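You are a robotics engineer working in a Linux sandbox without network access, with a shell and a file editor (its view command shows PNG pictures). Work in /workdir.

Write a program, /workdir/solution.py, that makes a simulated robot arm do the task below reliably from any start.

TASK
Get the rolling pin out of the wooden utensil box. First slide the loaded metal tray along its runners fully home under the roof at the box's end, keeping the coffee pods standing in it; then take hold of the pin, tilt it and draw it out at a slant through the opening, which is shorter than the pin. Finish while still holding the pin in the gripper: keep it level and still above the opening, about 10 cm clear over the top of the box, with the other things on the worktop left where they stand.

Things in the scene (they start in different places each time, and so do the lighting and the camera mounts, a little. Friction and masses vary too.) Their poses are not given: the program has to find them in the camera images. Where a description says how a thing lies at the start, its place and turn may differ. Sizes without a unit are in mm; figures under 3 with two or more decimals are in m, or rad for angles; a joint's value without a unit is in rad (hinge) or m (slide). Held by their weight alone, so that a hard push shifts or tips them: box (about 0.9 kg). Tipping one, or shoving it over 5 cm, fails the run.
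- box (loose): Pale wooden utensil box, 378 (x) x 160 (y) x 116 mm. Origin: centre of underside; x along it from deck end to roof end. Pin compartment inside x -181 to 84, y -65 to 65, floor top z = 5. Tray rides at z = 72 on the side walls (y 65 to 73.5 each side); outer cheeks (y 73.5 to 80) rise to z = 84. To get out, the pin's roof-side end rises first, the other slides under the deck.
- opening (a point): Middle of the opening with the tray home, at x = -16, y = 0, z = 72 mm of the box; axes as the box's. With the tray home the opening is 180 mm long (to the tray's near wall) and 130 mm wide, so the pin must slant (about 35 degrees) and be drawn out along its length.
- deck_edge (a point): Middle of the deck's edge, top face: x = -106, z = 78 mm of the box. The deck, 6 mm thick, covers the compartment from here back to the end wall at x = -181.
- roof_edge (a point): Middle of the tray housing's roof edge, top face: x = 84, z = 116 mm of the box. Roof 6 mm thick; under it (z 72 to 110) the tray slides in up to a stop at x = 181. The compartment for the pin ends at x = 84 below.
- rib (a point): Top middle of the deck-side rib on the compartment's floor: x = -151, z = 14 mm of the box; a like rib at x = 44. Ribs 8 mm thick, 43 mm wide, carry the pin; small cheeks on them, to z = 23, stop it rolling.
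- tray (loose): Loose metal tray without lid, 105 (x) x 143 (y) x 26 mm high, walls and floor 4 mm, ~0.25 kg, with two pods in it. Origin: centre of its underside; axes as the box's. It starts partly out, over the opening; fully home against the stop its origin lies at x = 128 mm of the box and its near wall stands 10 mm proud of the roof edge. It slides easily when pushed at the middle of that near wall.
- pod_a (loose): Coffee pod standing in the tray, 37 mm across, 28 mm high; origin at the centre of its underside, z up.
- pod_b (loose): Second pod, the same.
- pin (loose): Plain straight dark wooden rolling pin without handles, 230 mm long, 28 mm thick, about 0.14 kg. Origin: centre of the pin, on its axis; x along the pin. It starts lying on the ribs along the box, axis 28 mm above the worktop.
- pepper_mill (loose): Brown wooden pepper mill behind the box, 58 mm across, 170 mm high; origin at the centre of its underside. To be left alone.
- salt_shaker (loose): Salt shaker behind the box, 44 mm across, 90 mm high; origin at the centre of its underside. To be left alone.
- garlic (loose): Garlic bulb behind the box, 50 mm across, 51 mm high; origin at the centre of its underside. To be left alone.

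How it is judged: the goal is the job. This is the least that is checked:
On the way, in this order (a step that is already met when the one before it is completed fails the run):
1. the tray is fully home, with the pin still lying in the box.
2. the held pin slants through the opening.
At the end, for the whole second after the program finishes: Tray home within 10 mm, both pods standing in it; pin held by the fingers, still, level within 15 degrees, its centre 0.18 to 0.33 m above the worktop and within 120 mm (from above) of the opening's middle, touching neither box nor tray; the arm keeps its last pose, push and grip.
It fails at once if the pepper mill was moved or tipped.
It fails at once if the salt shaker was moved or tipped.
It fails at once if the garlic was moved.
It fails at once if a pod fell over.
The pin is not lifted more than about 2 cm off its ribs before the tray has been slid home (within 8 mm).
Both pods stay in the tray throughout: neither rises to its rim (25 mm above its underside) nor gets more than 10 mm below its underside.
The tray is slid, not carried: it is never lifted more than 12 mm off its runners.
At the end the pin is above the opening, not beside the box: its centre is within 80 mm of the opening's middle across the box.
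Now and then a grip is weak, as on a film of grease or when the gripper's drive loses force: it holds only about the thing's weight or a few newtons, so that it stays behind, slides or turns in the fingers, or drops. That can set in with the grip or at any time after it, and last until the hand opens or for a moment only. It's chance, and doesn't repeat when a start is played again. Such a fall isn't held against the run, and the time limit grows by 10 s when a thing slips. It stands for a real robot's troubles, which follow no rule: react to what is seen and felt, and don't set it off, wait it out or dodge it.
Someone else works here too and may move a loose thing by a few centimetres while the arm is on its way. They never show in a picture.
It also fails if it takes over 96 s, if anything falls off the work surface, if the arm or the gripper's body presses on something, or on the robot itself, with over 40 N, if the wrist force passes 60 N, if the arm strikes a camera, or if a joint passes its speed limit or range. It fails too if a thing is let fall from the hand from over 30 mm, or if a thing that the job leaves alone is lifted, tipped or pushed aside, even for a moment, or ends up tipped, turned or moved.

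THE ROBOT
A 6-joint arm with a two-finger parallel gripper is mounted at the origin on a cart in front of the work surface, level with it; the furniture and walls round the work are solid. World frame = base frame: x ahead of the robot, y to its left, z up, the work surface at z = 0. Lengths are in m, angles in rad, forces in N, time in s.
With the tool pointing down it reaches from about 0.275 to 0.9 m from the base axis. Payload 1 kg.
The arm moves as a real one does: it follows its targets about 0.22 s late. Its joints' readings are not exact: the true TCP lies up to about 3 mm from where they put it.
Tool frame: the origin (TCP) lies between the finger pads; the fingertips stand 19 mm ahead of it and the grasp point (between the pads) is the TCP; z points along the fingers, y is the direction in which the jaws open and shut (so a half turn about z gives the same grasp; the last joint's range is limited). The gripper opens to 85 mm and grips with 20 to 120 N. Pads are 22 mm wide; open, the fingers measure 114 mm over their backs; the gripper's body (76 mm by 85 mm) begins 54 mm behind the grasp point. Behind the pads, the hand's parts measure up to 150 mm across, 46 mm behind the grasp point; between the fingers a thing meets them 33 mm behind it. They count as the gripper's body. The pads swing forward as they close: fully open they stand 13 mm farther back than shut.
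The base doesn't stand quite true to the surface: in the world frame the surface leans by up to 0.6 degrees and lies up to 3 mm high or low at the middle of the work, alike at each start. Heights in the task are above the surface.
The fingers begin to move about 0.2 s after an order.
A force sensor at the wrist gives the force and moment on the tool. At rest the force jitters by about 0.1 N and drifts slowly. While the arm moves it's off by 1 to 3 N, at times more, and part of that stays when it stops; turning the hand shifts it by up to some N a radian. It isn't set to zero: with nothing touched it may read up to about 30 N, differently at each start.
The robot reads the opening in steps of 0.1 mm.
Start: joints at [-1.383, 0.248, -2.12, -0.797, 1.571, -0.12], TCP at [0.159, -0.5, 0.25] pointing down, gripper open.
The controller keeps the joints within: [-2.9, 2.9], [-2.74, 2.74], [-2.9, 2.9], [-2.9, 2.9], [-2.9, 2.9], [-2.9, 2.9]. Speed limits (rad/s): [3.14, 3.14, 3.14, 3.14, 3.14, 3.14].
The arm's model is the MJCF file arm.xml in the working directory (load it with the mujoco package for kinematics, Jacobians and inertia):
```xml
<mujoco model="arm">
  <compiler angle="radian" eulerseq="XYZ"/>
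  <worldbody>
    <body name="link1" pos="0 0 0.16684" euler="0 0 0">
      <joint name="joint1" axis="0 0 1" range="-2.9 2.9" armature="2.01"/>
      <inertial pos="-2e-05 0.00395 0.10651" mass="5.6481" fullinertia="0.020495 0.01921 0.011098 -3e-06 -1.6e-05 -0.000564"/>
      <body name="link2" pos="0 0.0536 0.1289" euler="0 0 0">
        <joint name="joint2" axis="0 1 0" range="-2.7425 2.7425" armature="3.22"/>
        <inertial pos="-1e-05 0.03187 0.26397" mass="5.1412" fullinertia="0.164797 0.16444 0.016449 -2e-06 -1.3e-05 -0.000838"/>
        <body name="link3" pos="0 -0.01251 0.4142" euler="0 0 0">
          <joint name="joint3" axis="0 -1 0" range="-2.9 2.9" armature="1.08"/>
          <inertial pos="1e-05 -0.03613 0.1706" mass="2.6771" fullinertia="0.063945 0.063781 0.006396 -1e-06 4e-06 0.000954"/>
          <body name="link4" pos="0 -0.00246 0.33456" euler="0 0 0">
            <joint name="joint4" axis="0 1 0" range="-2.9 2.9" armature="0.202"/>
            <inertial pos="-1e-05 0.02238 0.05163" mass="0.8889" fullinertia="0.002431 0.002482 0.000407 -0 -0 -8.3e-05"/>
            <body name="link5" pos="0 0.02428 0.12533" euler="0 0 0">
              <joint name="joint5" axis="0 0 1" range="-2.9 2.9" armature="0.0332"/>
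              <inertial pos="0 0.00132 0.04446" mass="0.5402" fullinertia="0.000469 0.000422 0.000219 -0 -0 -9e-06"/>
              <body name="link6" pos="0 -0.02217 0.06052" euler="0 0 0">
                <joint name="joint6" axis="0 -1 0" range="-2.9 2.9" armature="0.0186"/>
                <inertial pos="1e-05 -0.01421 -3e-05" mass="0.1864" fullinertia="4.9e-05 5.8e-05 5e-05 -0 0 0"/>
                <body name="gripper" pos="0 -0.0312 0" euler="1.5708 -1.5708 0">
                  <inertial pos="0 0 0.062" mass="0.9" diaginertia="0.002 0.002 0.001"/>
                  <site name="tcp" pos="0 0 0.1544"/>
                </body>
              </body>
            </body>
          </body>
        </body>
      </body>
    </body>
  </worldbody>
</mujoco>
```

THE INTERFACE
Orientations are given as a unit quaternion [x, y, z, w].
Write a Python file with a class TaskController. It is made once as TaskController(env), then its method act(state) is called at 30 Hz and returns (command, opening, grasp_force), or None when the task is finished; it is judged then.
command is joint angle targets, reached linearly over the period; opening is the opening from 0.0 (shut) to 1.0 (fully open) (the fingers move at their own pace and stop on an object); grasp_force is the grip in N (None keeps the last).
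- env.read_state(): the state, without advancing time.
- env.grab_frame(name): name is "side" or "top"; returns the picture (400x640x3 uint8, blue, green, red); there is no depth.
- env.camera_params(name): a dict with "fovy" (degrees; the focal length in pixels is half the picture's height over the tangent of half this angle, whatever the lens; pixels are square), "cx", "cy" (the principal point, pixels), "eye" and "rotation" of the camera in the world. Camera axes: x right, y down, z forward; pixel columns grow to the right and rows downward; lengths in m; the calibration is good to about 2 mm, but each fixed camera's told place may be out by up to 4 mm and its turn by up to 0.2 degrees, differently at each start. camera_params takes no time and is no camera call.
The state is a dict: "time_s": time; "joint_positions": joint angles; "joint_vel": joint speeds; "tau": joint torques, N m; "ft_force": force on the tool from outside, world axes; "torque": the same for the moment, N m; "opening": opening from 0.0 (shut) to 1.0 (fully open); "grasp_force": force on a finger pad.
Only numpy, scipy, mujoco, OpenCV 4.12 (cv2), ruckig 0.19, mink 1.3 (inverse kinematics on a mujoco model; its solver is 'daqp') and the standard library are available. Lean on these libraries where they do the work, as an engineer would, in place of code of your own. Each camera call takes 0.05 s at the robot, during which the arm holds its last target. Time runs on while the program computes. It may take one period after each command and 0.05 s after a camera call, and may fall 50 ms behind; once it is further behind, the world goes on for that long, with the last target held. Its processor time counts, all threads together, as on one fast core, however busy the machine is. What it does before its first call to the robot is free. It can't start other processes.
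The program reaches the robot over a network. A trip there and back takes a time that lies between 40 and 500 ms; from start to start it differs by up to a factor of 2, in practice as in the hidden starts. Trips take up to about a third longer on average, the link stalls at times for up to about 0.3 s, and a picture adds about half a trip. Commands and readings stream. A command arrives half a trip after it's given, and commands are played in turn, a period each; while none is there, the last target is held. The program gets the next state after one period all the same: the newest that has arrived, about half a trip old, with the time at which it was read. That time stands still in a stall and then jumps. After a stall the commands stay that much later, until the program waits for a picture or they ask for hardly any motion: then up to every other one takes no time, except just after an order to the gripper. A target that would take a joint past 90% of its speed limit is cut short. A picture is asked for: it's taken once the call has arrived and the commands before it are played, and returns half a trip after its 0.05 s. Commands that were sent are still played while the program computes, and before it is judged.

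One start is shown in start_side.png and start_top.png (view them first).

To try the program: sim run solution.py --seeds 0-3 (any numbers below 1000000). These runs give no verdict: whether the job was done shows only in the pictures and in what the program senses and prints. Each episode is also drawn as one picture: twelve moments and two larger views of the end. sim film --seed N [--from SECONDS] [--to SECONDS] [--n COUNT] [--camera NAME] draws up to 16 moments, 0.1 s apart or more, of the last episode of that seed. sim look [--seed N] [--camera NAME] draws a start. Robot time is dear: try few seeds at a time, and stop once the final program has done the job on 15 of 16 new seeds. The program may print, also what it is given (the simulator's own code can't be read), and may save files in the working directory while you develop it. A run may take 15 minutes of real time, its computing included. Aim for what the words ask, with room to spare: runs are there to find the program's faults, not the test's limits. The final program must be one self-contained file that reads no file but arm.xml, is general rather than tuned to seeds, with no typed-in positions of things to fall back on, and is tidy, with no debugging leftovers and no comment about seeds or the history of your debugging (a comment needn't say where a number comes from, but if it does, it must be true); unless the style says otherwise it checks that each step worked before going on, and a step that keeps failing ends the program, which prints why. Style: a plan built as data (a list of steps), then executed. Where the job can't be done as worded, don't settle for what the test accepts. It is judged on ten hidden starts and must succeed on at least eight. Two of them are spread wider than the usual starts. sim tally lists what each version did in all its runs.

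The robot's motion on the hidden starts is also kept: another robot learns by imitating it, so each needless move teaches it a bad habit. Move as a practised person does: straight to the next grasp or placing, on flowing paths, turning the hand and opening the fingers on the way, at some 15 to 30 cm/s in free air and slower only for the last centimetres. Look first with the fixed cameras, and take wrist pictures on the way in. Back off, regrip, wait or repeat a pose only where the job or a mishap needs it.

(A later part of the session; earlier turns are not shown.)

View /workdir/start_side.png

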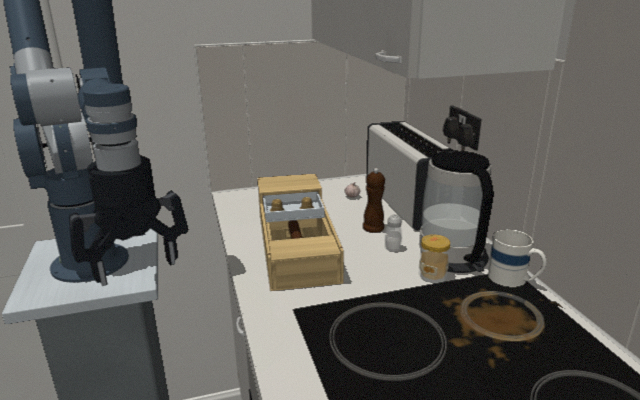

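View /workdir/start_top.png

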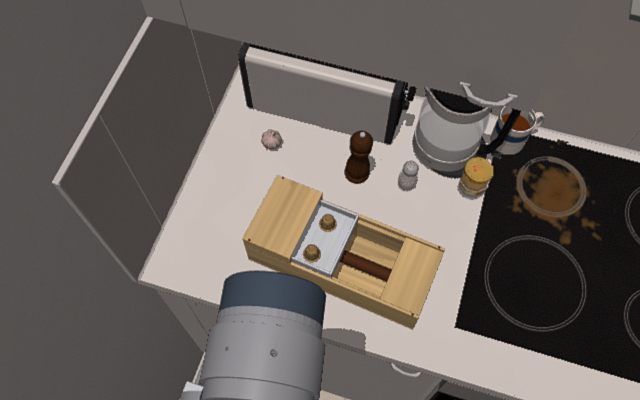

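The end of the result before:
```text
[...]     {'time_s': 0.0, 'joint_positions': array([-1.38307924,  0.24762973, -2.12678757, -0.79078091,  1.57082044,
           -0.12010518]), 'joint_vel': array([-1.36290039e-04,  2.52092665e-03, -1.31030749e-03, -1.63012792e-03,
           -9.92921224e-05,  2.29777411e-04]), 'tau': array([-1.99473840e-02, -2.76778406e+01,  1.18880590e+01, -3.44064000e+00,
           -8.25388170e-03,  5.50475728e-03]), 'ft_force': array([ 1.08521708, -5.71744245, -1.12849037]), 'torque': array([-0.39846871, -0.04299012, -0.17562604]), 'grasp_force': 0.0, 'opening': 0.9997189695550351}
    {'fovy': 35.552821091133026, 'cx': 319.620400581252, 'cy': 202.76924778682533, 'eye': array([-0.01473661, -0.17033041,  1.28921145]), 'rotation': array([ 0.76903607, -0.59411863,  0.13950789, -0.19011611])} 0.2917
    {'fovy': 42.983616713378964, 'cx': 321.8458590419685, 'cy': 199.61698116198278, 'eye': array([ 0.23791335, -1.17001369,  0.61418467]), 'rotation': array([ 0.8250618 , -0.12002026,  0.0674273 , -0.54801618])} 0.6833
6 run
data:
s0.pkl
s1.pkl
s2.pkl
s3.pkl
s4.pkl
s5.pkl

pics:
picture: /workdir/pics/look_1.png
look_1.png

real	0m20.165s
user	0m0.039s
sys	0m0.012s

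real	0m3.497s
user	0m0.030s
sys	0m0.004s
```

```bash
cd /workdir; cat > m.py <<'E'
import pickle,cv2,numpy as np
for n in ('top','side'):
    ims=[pickle.load(open(f'data/s{i}.pkl','rb'))[n][0] for i in range(6)]
    cv2.imwrite(f'pics/m_{n}.png',np.vstack([np.hstack(ims[i:i+2]) for i in (0,2,4)]))
d=pickle.load(open('data/s0.pkl','rb'))
cv2.imwrite('pics/z.png',np.vstack([cv2.resize(d['top'][0][150:350,220:470],None,fx=5,fy=5,interpolation=cv2.INTER_CUBIC),cv2.resize(d['side'][0][160:300,180:430],None,fx=5,fy=5,interpolation=cv2.INTER_CUBIC)]))
E
python3 m.py
```

View /workdir/pics/m_top.png

View /workdir/pics/m_side.png

View /workdir/pics/z.png

View /workdir/pics/look_1.png

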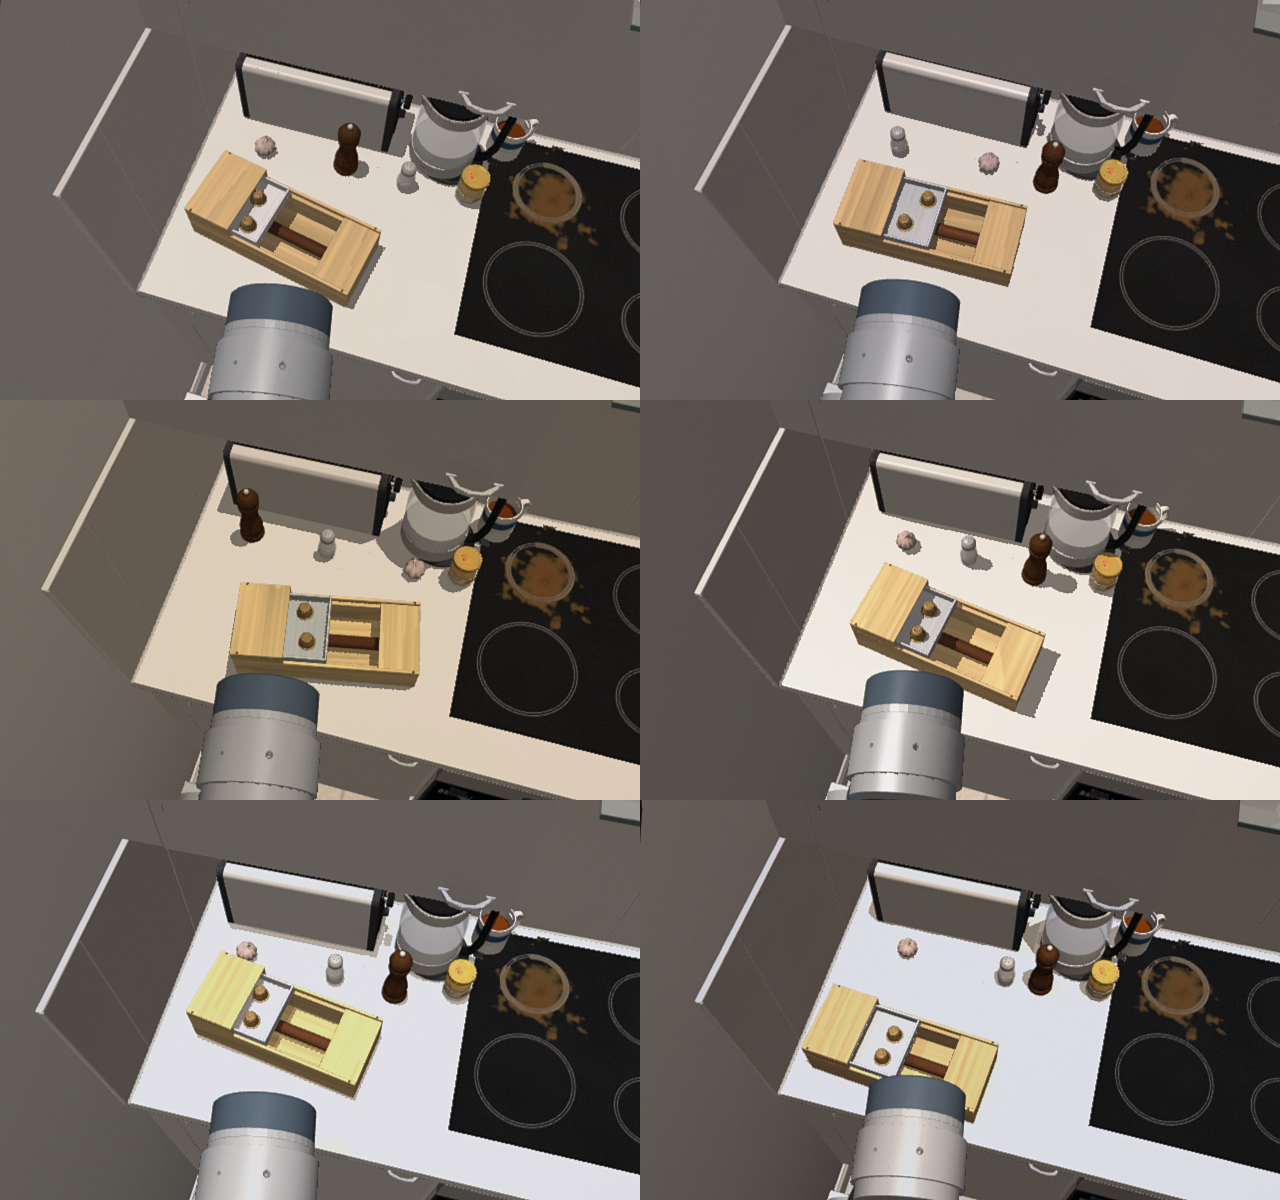

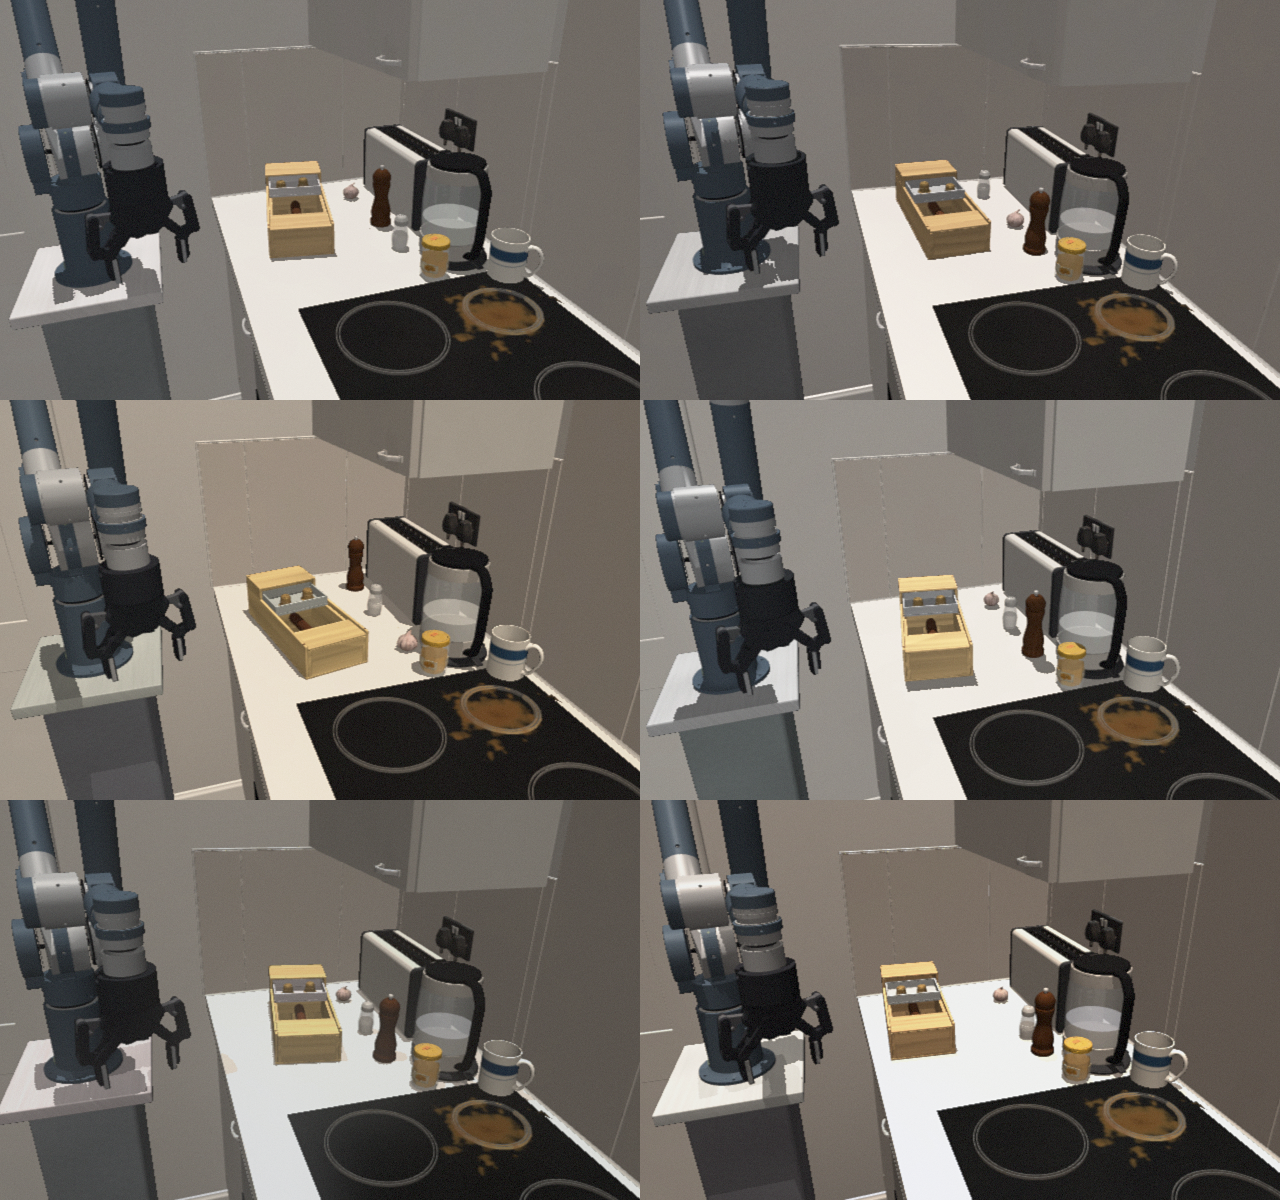

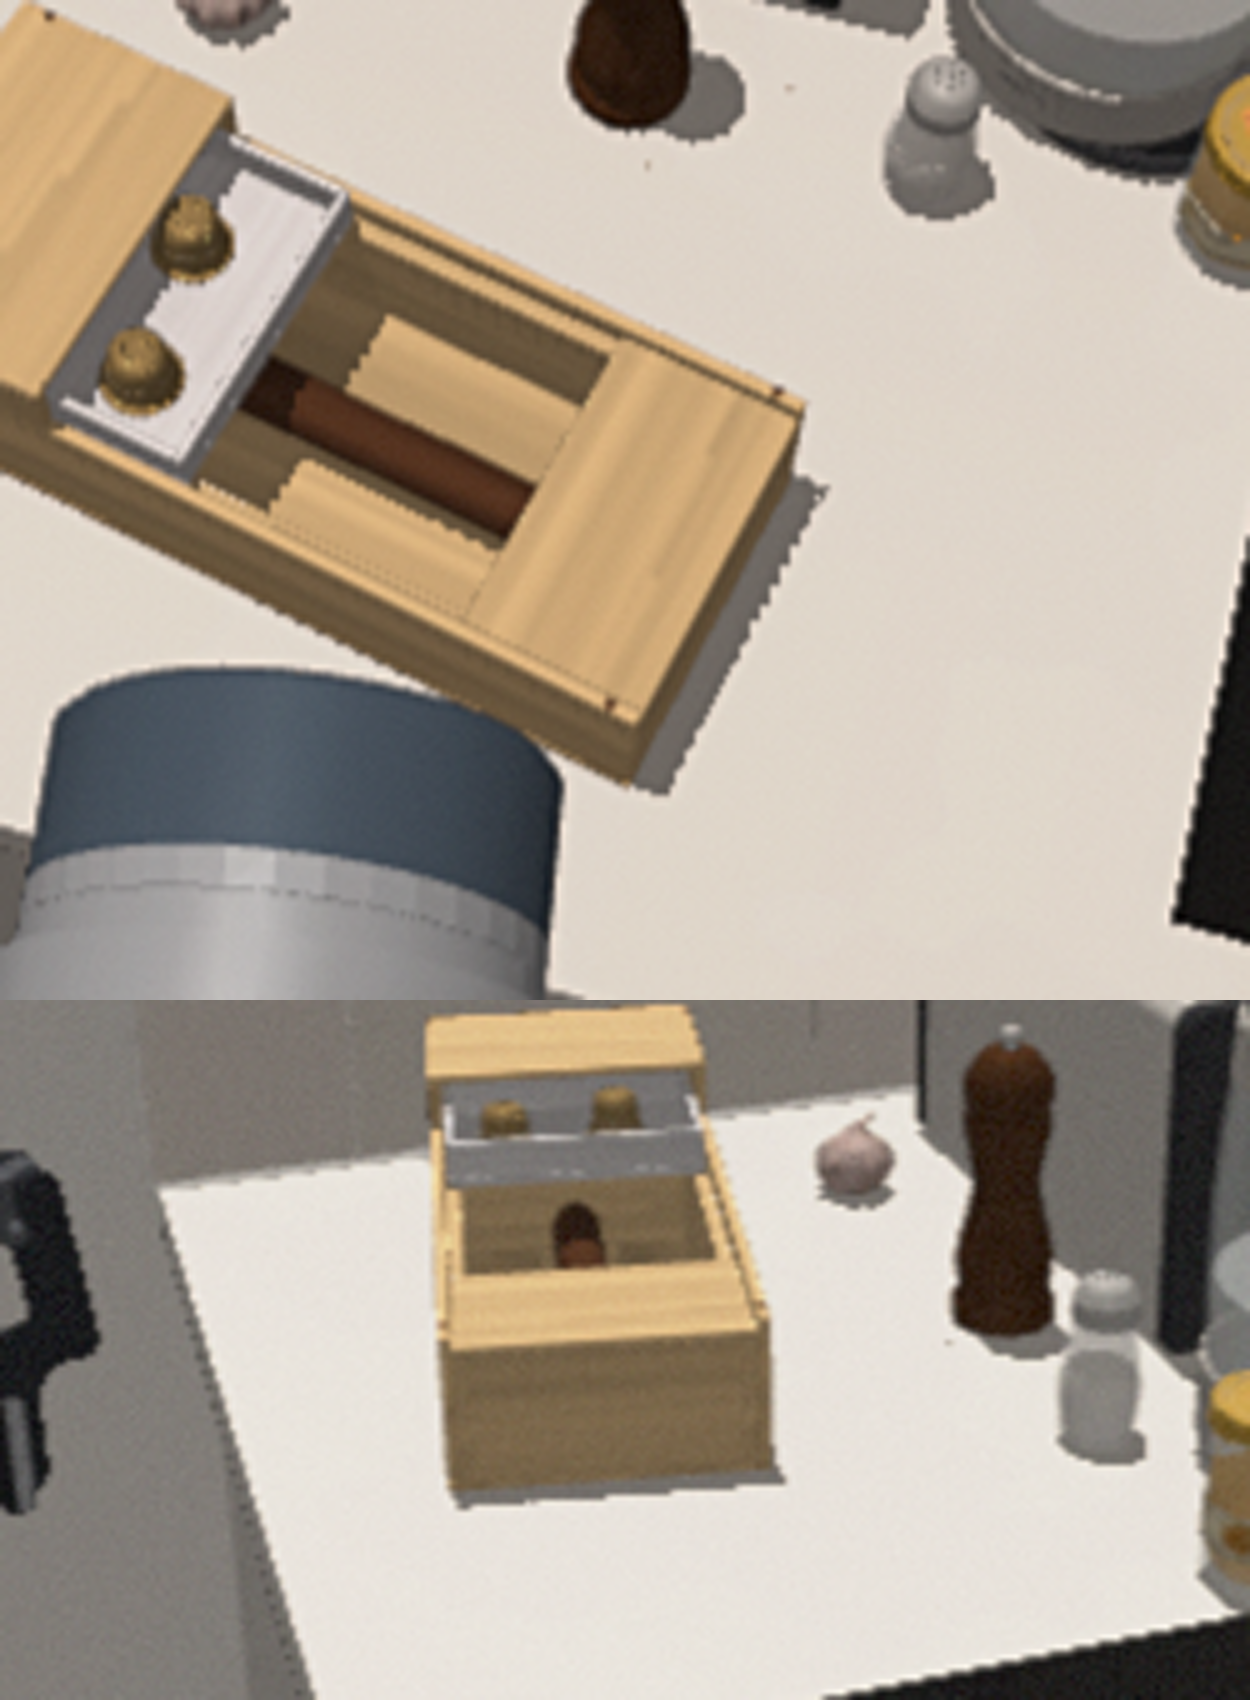

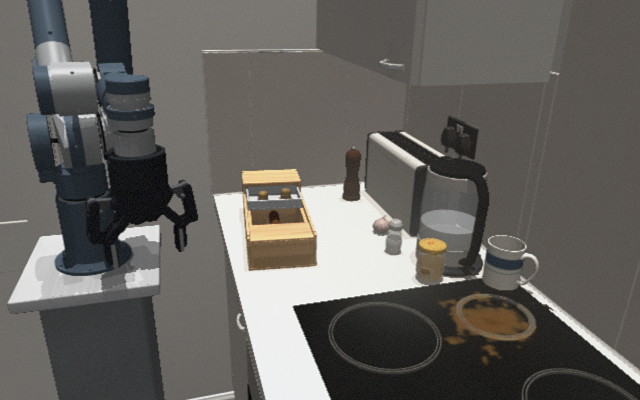

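```bash
cd /workdir; cat > m2.py <<'E'
import pickle,cv2,numpy as np,mujoco
rows=[]
for i in range(6):
    d=pickle.load(open(f'data/s{i}.pkl','rb'))
    r=[]
    for n,sl in (('top',np.s_[110:330,150:450]),('side',np.s_[110:330,180:480])):
        im=d[n][0].astype(np.float32)
        g=im.reshape(-1,3); s=(g.max(1)-g.min(1))/(g.max(1)+1)
        w=np.median(g/(g.sum(1,keepdims=True)+1),axis=0); print(i,n,w*3)
        im=im/(w*3)+4
        B,G,R=im.transpose(2,0,1)
        a=np.log(G/B); b=np.log(R/G)
        r+=[d[n][0][sl],cv2.applyColorMap(np.clip(a*300+30,0,255).astype('u1'),cv2.COLORMAP_TURBO)[sl],cv2.applyColorMap(np.clip(b*300+30,0,255).astype('u1'),cv2.COLORMAP_TURBO)[sl]]
    rows.append(np.hstack(r))
cv2.imwrite('pics/c.png',np.vstack(rows))
m=mujoco.MjModel.from_xml_path('arm.xml');d=mujoco.MjData(m);d.qpos[:]=[-1.383, 0.248, -2.12, -0.797, 1.571, -0.12];mujoco.mj_kinematics(m,d)
print(d.site_xpos,d.site_xmat.reshape(3,3),d.xpos)
E
python3 m2.py; python3 -c "
import os;os.environ['MUJOCO_GL']='egl'
import mujoco;print(mujoco.__version__)
m=mujoco.MjModel.from_xml_path('arm.xml');r=mujoco.Renderer(m);print('ok')" 2>&1 | tail -3
```

View /workdir/pics/c.png

```text
0 top [0.9462366  0.99333334 1.04947   ]
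0 side [0.95901644 1.         1.0325203 ]
1 top [0.95943844 0.98644066 1.0422535 ]
1 side [0.95417786 0.9967742  1.039604  ]
2 top [0.9034749 1.0031847 1.0837438]
2 side [0.9166666 1.0028819 1.0723684]
3 top [0.9346154 0.9959016 1.0588236]
3 side [0.9572369 1.        1.0340135]
4 top [0.9473684 0.9926145 1.0467626]
4 side [0.94148934 1.         1.0469208 ]
5 top [0.92481196 0.9880775  1.0722433 ]
5 side [0.9185393  0.99626863 1.0753247 ]
[[ 0.15915862 -0.50032251  0.25011391]] [[ 3.02955760e-01 -9.53004607e-01  1.65568159e-04]
 [-9.53004604e-01 -3.02955717e-01  2.39229694e-04]
 [-1.77827180e-04 -2.30263232e-04 -9.99999958e-01]] [[ 0.          0.          0.        ]
 [ 0.          0.          0.16684   ]
 [ 0.05265761  0.01000682  0.29574   ]
 [ 0.05934913 -0.092213    0.69726767]
 [ 0.10057414 -0.3223227   0.45792175]
 [ 0.14782566 -0.44091621  0.45789623]
 [ 0.159128   -0.50036687  0.4357139 ]
 [ 0.15913306 -0.50035944  0.4045139 ]]
    raw_eglQueryString = _p.PLATFORM.EGL.eglQueryString
                         ^^^^^^^^^^^^^^^^^^^^^^^^^^^^^^
AttributeError: 'NoneType' object has no attribute 'eglQueryString'
```

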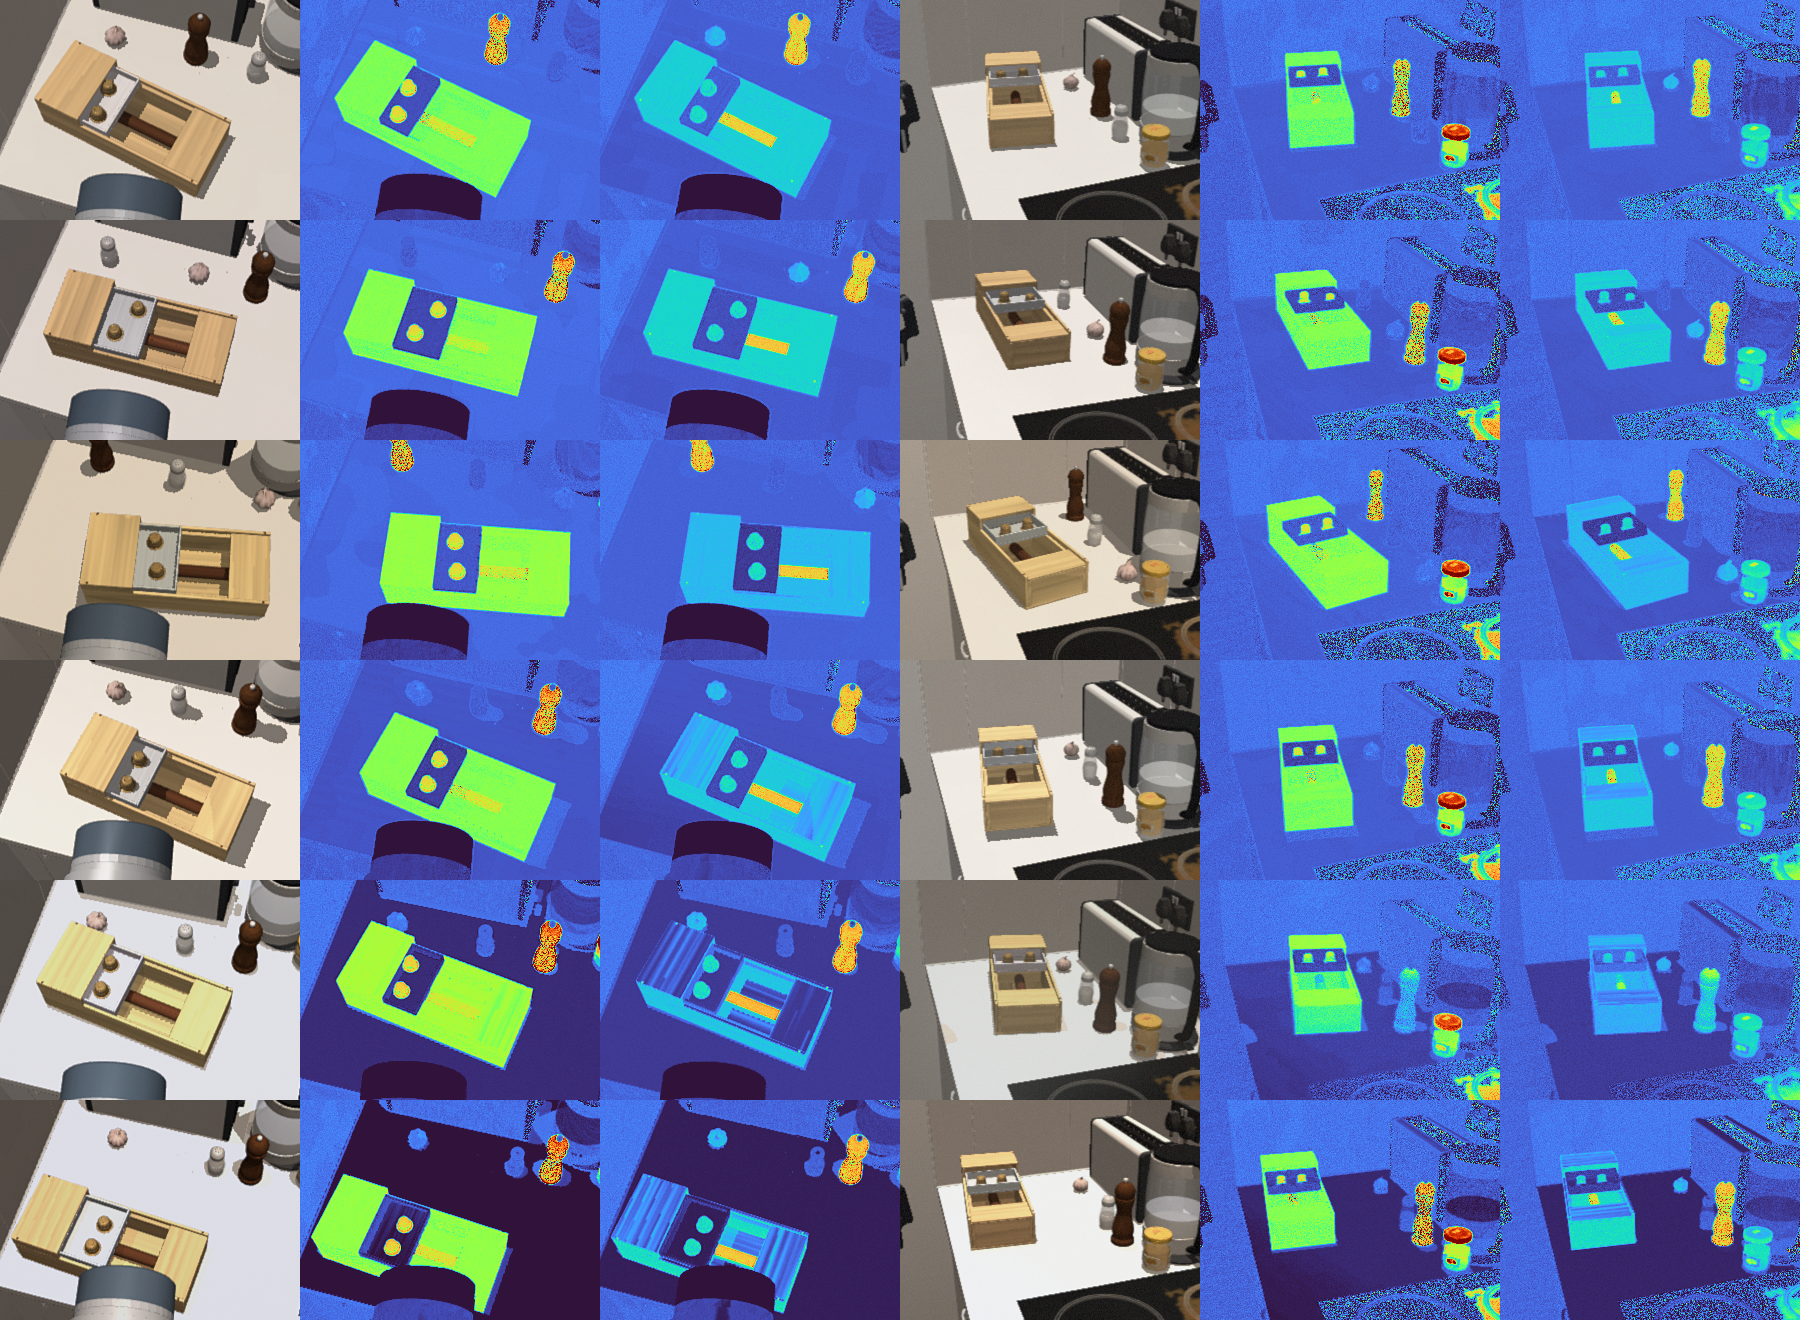

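```bash
cd /workdir; cat > vis0.py <<'E'
import numpy as np, cv2
from scipy.spatial.transform import Rotation as Rot
from scipy.optimize import least_squares
MM=1e-3
def solids(rows): return np.array(rows,float).reshape(-1,3,2).transpose(0,2,1)*MM
BOX=solids([(-189,189,-80,80,0,5),(-189,189,-80,-65,0,72),(-189,189,65,80,0,72),(-189,189,-80,-73.5,0,84),(-189,189,73.5,80,0,84),
 (-189,-181,-80,80,0,78),(-189,-106,-80,80,72,78),(84,189,-80,80,0,72),(84,189,-80,80,110,116),(84,189,-80,-73.5,0,116),(84,189,73.5,80,0,116),(181,189,-80,80,0,116)])
def sample(segs,step=.008):
    P=[];T=[]
    for a,b in segs:
        a=np.array(a)*MM;b=np.array(b)*MM;L=np.linalg.norm(b-a);n=max(int(L/step),2)
        P.append(a+np.outer((np.arange(n)+1)/(n+1),b-a));T.append(np.tile((b-a)/L,(n,1)))
    return np.vstack(P),np.vstack(T)
def outline():
    s=[]
    for y in(-80,80):
        r=[(-189,y,0),(189,y,0),(189,y,116),(84,y,116),(84,y,84),(-189,y,84)]
        s+=list(zip(r,r[1:]+r[:1]))
    s+=[((x,-80,z),(x,80,z)) for x,z in((-189,0),(189,0),(189,116),(84,116),(-189,78))]
    return sample(s)
EP,ET=outline()
def frame(p): return Rot.from_euler('z',p[2]).as_matrix(),np.array([p[0],p[1],p[3] if len(p)>3 else 0])
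def hit(o,d,S):
    inv=1/d
    a=(S[None,:,0]-o)*inv[:,None];b=(S[None,:,1]-o)*inv[:,None]
    n=np.minimum(a,b).max(2);f=np.maximum(a,b).min(2)
    return np.where(n<f,n,np.inf).min(1)
class View:
    def __init__(s,im,c):
        s.im=im.astype(np.float32);s.f=200/np.tan(np.radians(c['fovy'])/2);s.c=np.array([c['cx'],c['cy']]);s.eye=np.array(c['eye']);s.R=Rot.from_quat(c['rotation']).as_matrix()
        g=s.im[::4,::4].reshape(-1,3);w=np.median(g/(g.mean(1,keepdims=True)+1),axis=0)
        l=np.log(cv2.GaussianBlur(s.im,(0,0),.6)/w+6)
        s.wood=l[...,1]-l[...,0];s.red=l[...,2]-l[...,1]
        s.off=np.zeros(2)
    def proj(s,P):
        q=(P-s.eye)@s.R;return q[...,:2]/q[...,2:]*s.f+s.c+s.off
    def rays(s,uv):
        d=np.concatenate([(uv-s.c-s.off)/s.f,np.ones(uv.shape[:-1]+(1,))],-1)@s.R.T;return d/np.linalg.norm(d,axis=-1,keepdims=True)
def at(im,uv): return cv2.remap(im,uv.astype(np.float32),None,cv2.INTER_LINEAR,borderMode=cv2.BORDER_REPLICATE)
def edges(v,uv,n,reach):
    t=np.arange(-reach-3,reach+3.1,.5);pts=uv[:,None]+t[None,:,None]*n[:,None]
    w=np.clip(at(v.wood,pts),0.05,.4);c=at(v.im,pts)
    k=np.arange(6,len(t)-6)
    st=sum(w[:,k-j]-w[:,k+j] for j in(1,2,3,4))/4
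    b=st.argmax(1);i=np.arange(len(uv));ok=st[i,b]>.12;b=k[b]
    win=c[i[:,None],b[:,None]+np.arange(-4,5)]
    A=win[:,0];B=win[:,-1];al=np.einsum('ijk,ik->ij',win-B[:,None],A-B)/(((A-B)**2).sum(1)[:,None]+1)
    al=np.clip(al,0,1);e=t[b]-2+.5*(al.sum(1)-.5)
    return uv+e[:,None]*n,ok
def measure(v,p,reach):
    R,o=frame(p);P=EP@R.T+o;uv=v.proj(P);t=v.proj(P+1e-3*ET@R.T)-uv;n=t[:,::-1]*[1,-1];n/=np.linalg.norm(n,axis=1,keepdims=True)
    e=(v.eye-o)@R
    a=np.isfinite(hit(e,v.rays(uv+.3*n)@R,BOX));b=np.isfinite(hit(e,v.rays(uv-.3*n)@R,BOX))
    k=a!=b;n[a]*=-1
    m,ok=edges(v,uv[k],n[k],reach)
    return EP[k][ok],m[ok],n[k][ok]
def coarse(v):
    m=((v.wood>.25)&(v.red<.42)&(v.im.mean(2)>45)).astype('u1');m=cv2.morphologyEx(m,cv2.MORPH_OPEN,np.ones((3,3)))
    m=cv2.morphologyEx(m,cv2.MORPH_CLOSE,np.ones((7,7)))
    n,l,st,_=cv2.connectedComponentsWithStats(m);k=1+st[1:,4].argmax();uv=np.argwhere(l==k)[:,::-1].astype(float)
    d=v.rays(uv);P=v.eye+d*((.065-v.eye[2])/d[:,2:]);(cx,cy),(w,h),a=cv2.minAreaRect(P[:,:2].astype('f4'))
    a=np.radians(a)+(np.pi/2 if h>w else 0)
    return np.array([cx,cy,a%np.pi,0])
def fit(vs,p,free=True):
    x=np.r_[p,np.zeros(4)]
    for reach in(12,6,3,2):
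        M=[measure(v,x[:4],reach) for v in vs]
        def res(x):
            R,o=frame(x[:4]);r=[]
            for i,(v,(P,m,n)) in enumerate(zip(vs,M)):
                v.off=x[4+2*i:6+2*i];r.append(((v.proj(P@R.T+o)-m)*n).sum(1))
            return np.concatenate(r+[x[4:]*.3,[x[3]*200]])
        s=least_squares(res,x,loss='soft_l1',f_scale=.5,x_scale=[.002,.002,.01,.002,1,1,1,1]);x=s.x;r=res(x)
    return x,M,r
if __name__=='__main__':
    import pickle,time
    rows=[]
    for i in range(6):
        d=pickle.load(open(f'data/s{i}.pkl','rb'));t=time.time();vs=[View(*d[n]) for n in('top','side')]
        p=coarse(vs[0]);x,M,r=fit(vs,p);print(np.round(p,3),np.round(x,4),len(r),np.median(abs(r)).round(2),time.time()-t)
        row=[]
        for v,(P,m,n) in zip(vs,M):
            R,o=frame(x[:4]);c=v.proj(o+[0,0,.05]).astype(int)-[110,85];im=cv2.resize(v.im[c[1]:c[1]+170,c[0]:c[0]+220].astype('u1'),None,fx=4,fy=4,interpolation=cv2.INTER_CUBIC)
            for q in v.proj(EP@R.T+o): cv2.circle(im,tuple(((q-c+.5)*4).astype(int).tolist()),1,(255,0,0),-1)
            for q in m: cv2.circle(im,tuple(((q-c+.5)*4).astype(int).tolist()),1,(0,0,255),-1)
            row.append(im)
        rows.append(np.hstack(row))
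    cv2.imwrite('pics/c.png',np.vstack([rows[2],rows[5]]))
E
python3 vis0.py
```

View /workdir/pics/c.png

```text
[0.525 0.082 1.371 0.   ] [ 0.5238  0.0824  1.3719 -0.0045  2.7292  0.8988 -2.1224 -0.0945] 323 0.28 1.2060747146606445
[0.523 0.06  1.604 0.   ] [ 5.1770e-01  6.6500e-02  1.6016e+00 -4.2000e-03  6.7181e+00 -2.8310e-01
  3.0836e+00  1.4106e+00] 307 0.33 0.5050406455993652
[ 0.5   -0.032  1.748  0.   ] [ 0.5049 -0.0356  1.7423 -0.0043 -0.2516  1.9788  0.436   0.5075] 306 0.38 0.5011088848114014
[0.503 0.017 1.405 0.   ] [ 0.5059  0.0164  1.402  -0.0117  1.4022  0.9525 -3.9471 -3.596 ] 332 0.23 0.35640430450439453
[0.543 0.059 1.396 0.   ] [ 0.5429  0.0561  1.3946 -0.0104  1.026   0.2904 -0.1278 -2.4996] 319 0.34 0.48192787170410156
[0.462 0.21  3.051 0.   ] [-1.6802  0.4028  3.0489 -0.      0.     -0.     -0.      0.    ] 5 0.0 0.29064059257507324
Traceback (most recent call last):
  File "/workdir/vis0.py", line 83, in <module>
    R,o=frame(x[:4]);c=v.proj(o+[0,0,.05]).astype(int)-[110,85];im=cv2.resize(v.im[c[1]:c[1]+170,c[0]:c[0]+220].astype('u1'),None,fx=4,fy=4,interpolation=cv2.INTER_CUBIC)
                                                                   ~~~~~~~~~~^^^^^^^^^^^^^^^^^^^^^^^^^^^^^^^^^^^^^^^^^^^^^^^^^^^^^^^^^^^^^^^^^^^^^^^^^^^^^^^^^^^^^^^^^^^^^
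cv2.error: OpenCV(4.12.0) /io/opencv/modules/imgproc/src/resize.cpp:4208: error: (-215:Assertion failed) !ssize.empty() in function 'resize'
```

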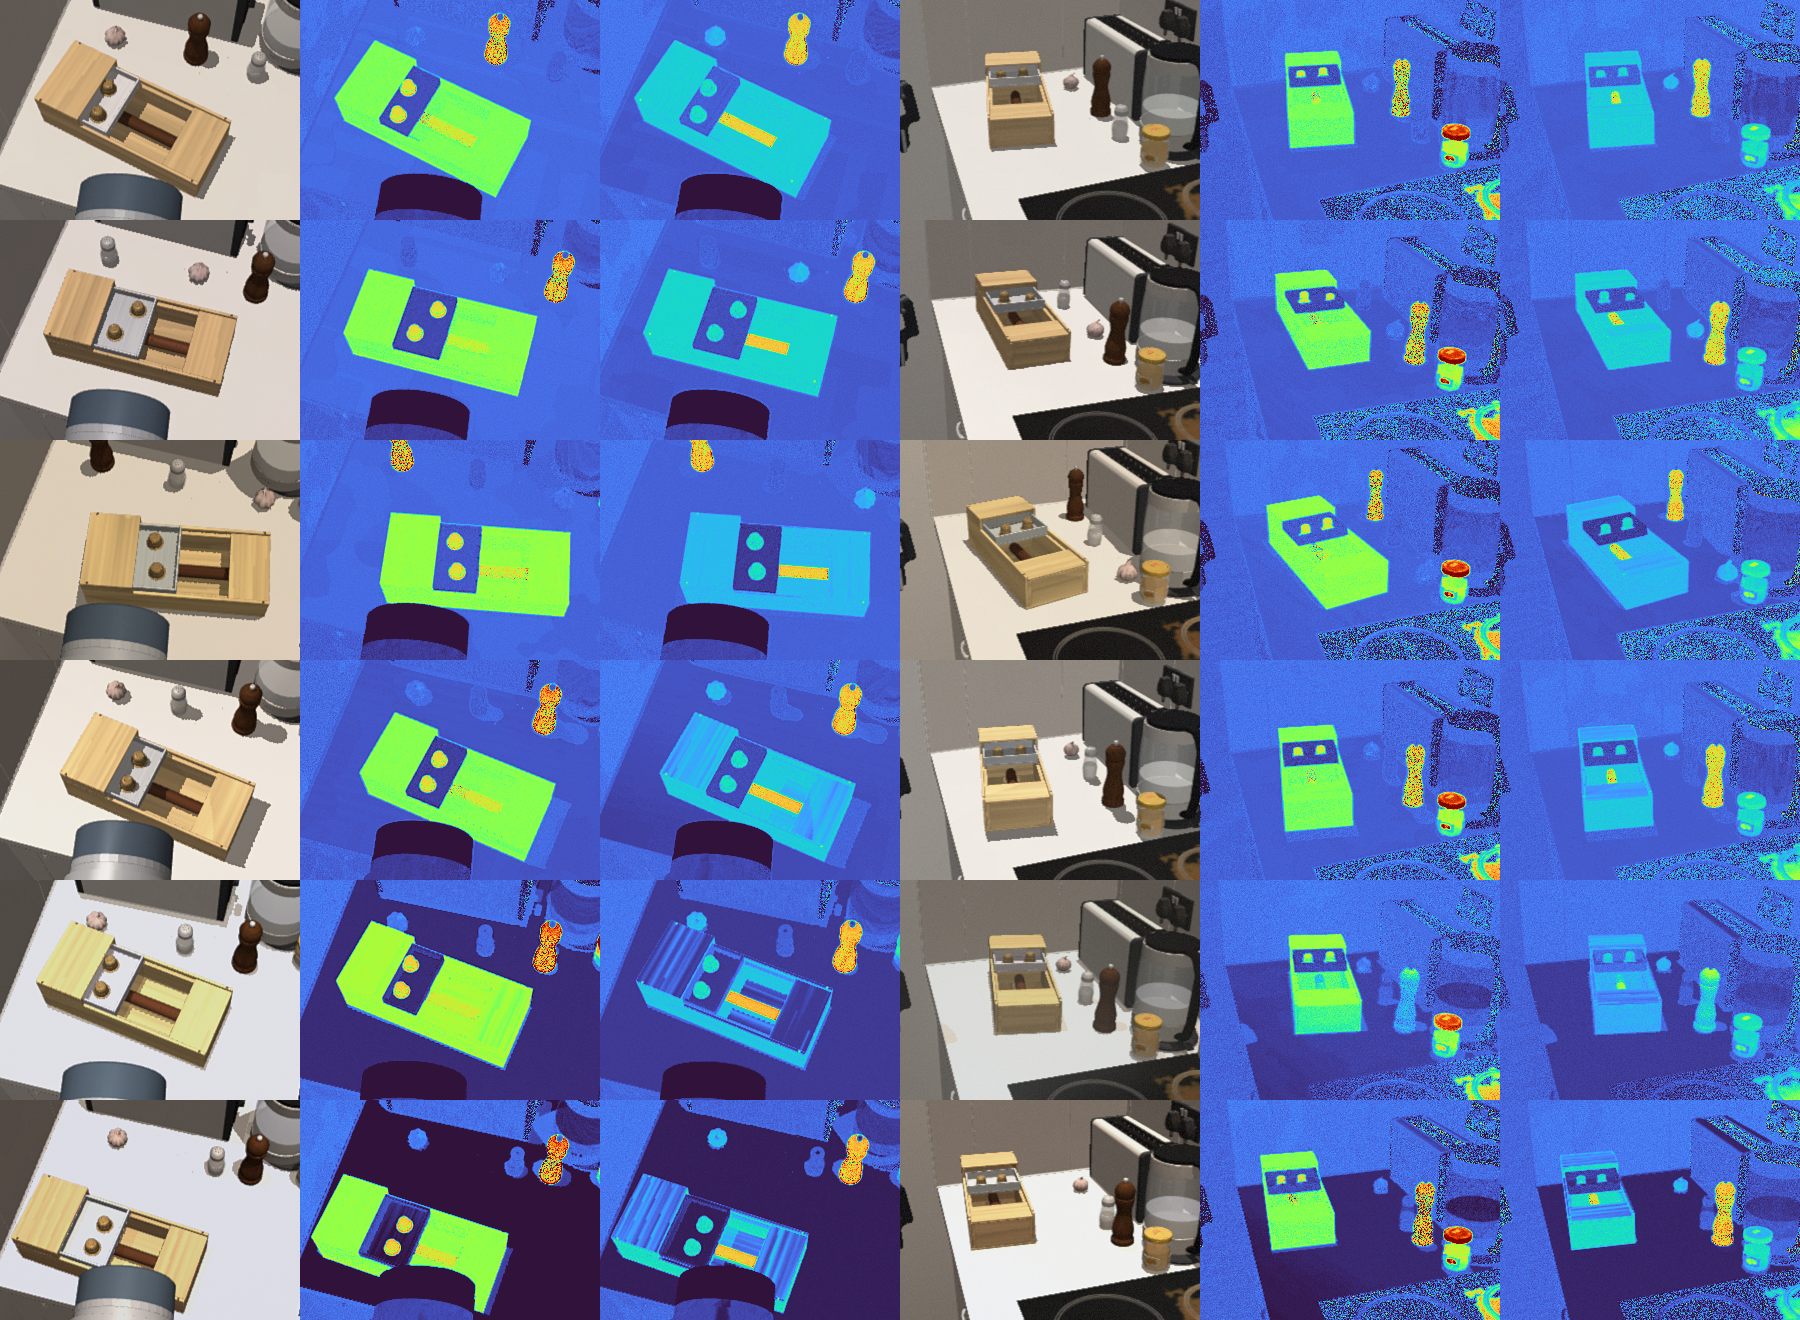

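```bash
cd /workdir; export OMP_NUM_THREADS=1 OPENBLAS_NUM_THREADS=1; python3 - <<'E'
s=open('vis0.py').read()
a=s.index('def coarse');b=s.index('def fit')
s=s[:a]+'''def coarse(vs):
    ms=[((v.wood>.22)&(v.red<.42)&(v.im.mean(2)>45)).astype('u1') for v in vs];v=vs[0]
    m=cv2.morphologyEx(ms[0],cv2.MORPH_OPEN,np.ones((3,3)))
    k=cv2.blur(m.astype('f4'),(121,121));uv=np.array(cv2.minMaxLoc(k)[3],float);d=v.rays(uv);P=v.eye+d*((.065-v.eye[2])/d[2])
    p=np.array([P[0],P[1],np.pi/2])
    for st,n,sa,na,ins in((.016,6,np.radians(10),18,.012),(.005,4,np.radians(2),5,.004)):
        Q=EP[::6];Q=Q-np.sign(Q-[0,0,.04])*ins
        g=np.stack(np.meshgrid(np.arange(-n,n+1)*st,np.arange(-n,n+1)*st,[0]),-1).reshape(-1,3)+[p[0],p[1],0]
        bl=[cv2.GaussianBlur(m.astype('f4'),(0,0),st*200) for m in ms];best=(-1,)
        for a in p[2]+np.arange(-na,na+1)*sa:
            W=g[:,None]+Q@frame([0,0,a])[0].T
            sc=sum(at(b,v.proj(W)).mean(1) for b,v in zip(bl,vs));i=sc.argmax()
            if sc[i]>best[0]:best=(sc[i],np.array([g[i,0],g[i,1],a]))
        p=best[1]
    return np.r_[p,0]
'''+s[b:]
s=s.replace('coarse(vs[0])','coarse(vs)').replace("for reach in(12,6,3,2)","for reach in(6,3,2)")
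s=s.replace("return np.concatenate(r+[x[4:]*.3,[x[3]*200]])","r=np.concatenate(r);return np.concatenate([r/(1+(r/.7)**2)**.25*.5,x[4:]*.3,[x[3]*300]])").replace("loss='soft_l1',f_scale=.5,","")
s=s.replace("np.round(x,4)","np.round(x*[1e3,1e3,57.3,1e3,1,1,1,1],1)").replace("import pickle,time","import pickle,time;np.set_printoptions(suppress=True)")
open('vis0.py','w').write(s)
E
python3 vis0.py
```

View /workdir/pics/c.png

```text
[0.518 0.075 1.361 0.   ] [523.6  80.1  78.6  -2.    1.8   0.9  -2.2   0.4] 323 0.12 0.3601865768432617
[ 0.523  0.058 -1.571  0.   ] [521.9  54.  -88.2  -0.7   1.    0.3   0.7   0.3] 193 0.1 0.3645319938659668
[ 0.501 -0.032 -1.431  0.   ] [501.9 -34.8 -80.   -0.4  -1.4   0.9   1.9   1.8] 218 0.13 0.34088873863220215
[0.499 0.016 4.538 0.   ] [500.6  12.9 260.4  -0.9   1.3   0.3  -1.8  -0.8] 219 0.15 0.38741111755371094
[0.539 0.055 1.396 0.   ] [545.1  54.6  79.9  -4.    0.3   2.1  -1.1  -0.5] 318 0.16 0.3221597671508789
[0.452 0.103 1.466 0.   ] [455.   98.4  84.6  -2.7   1.4   2.9  -2.8  -1.2] 289 0.15 0.35229921340942383
```

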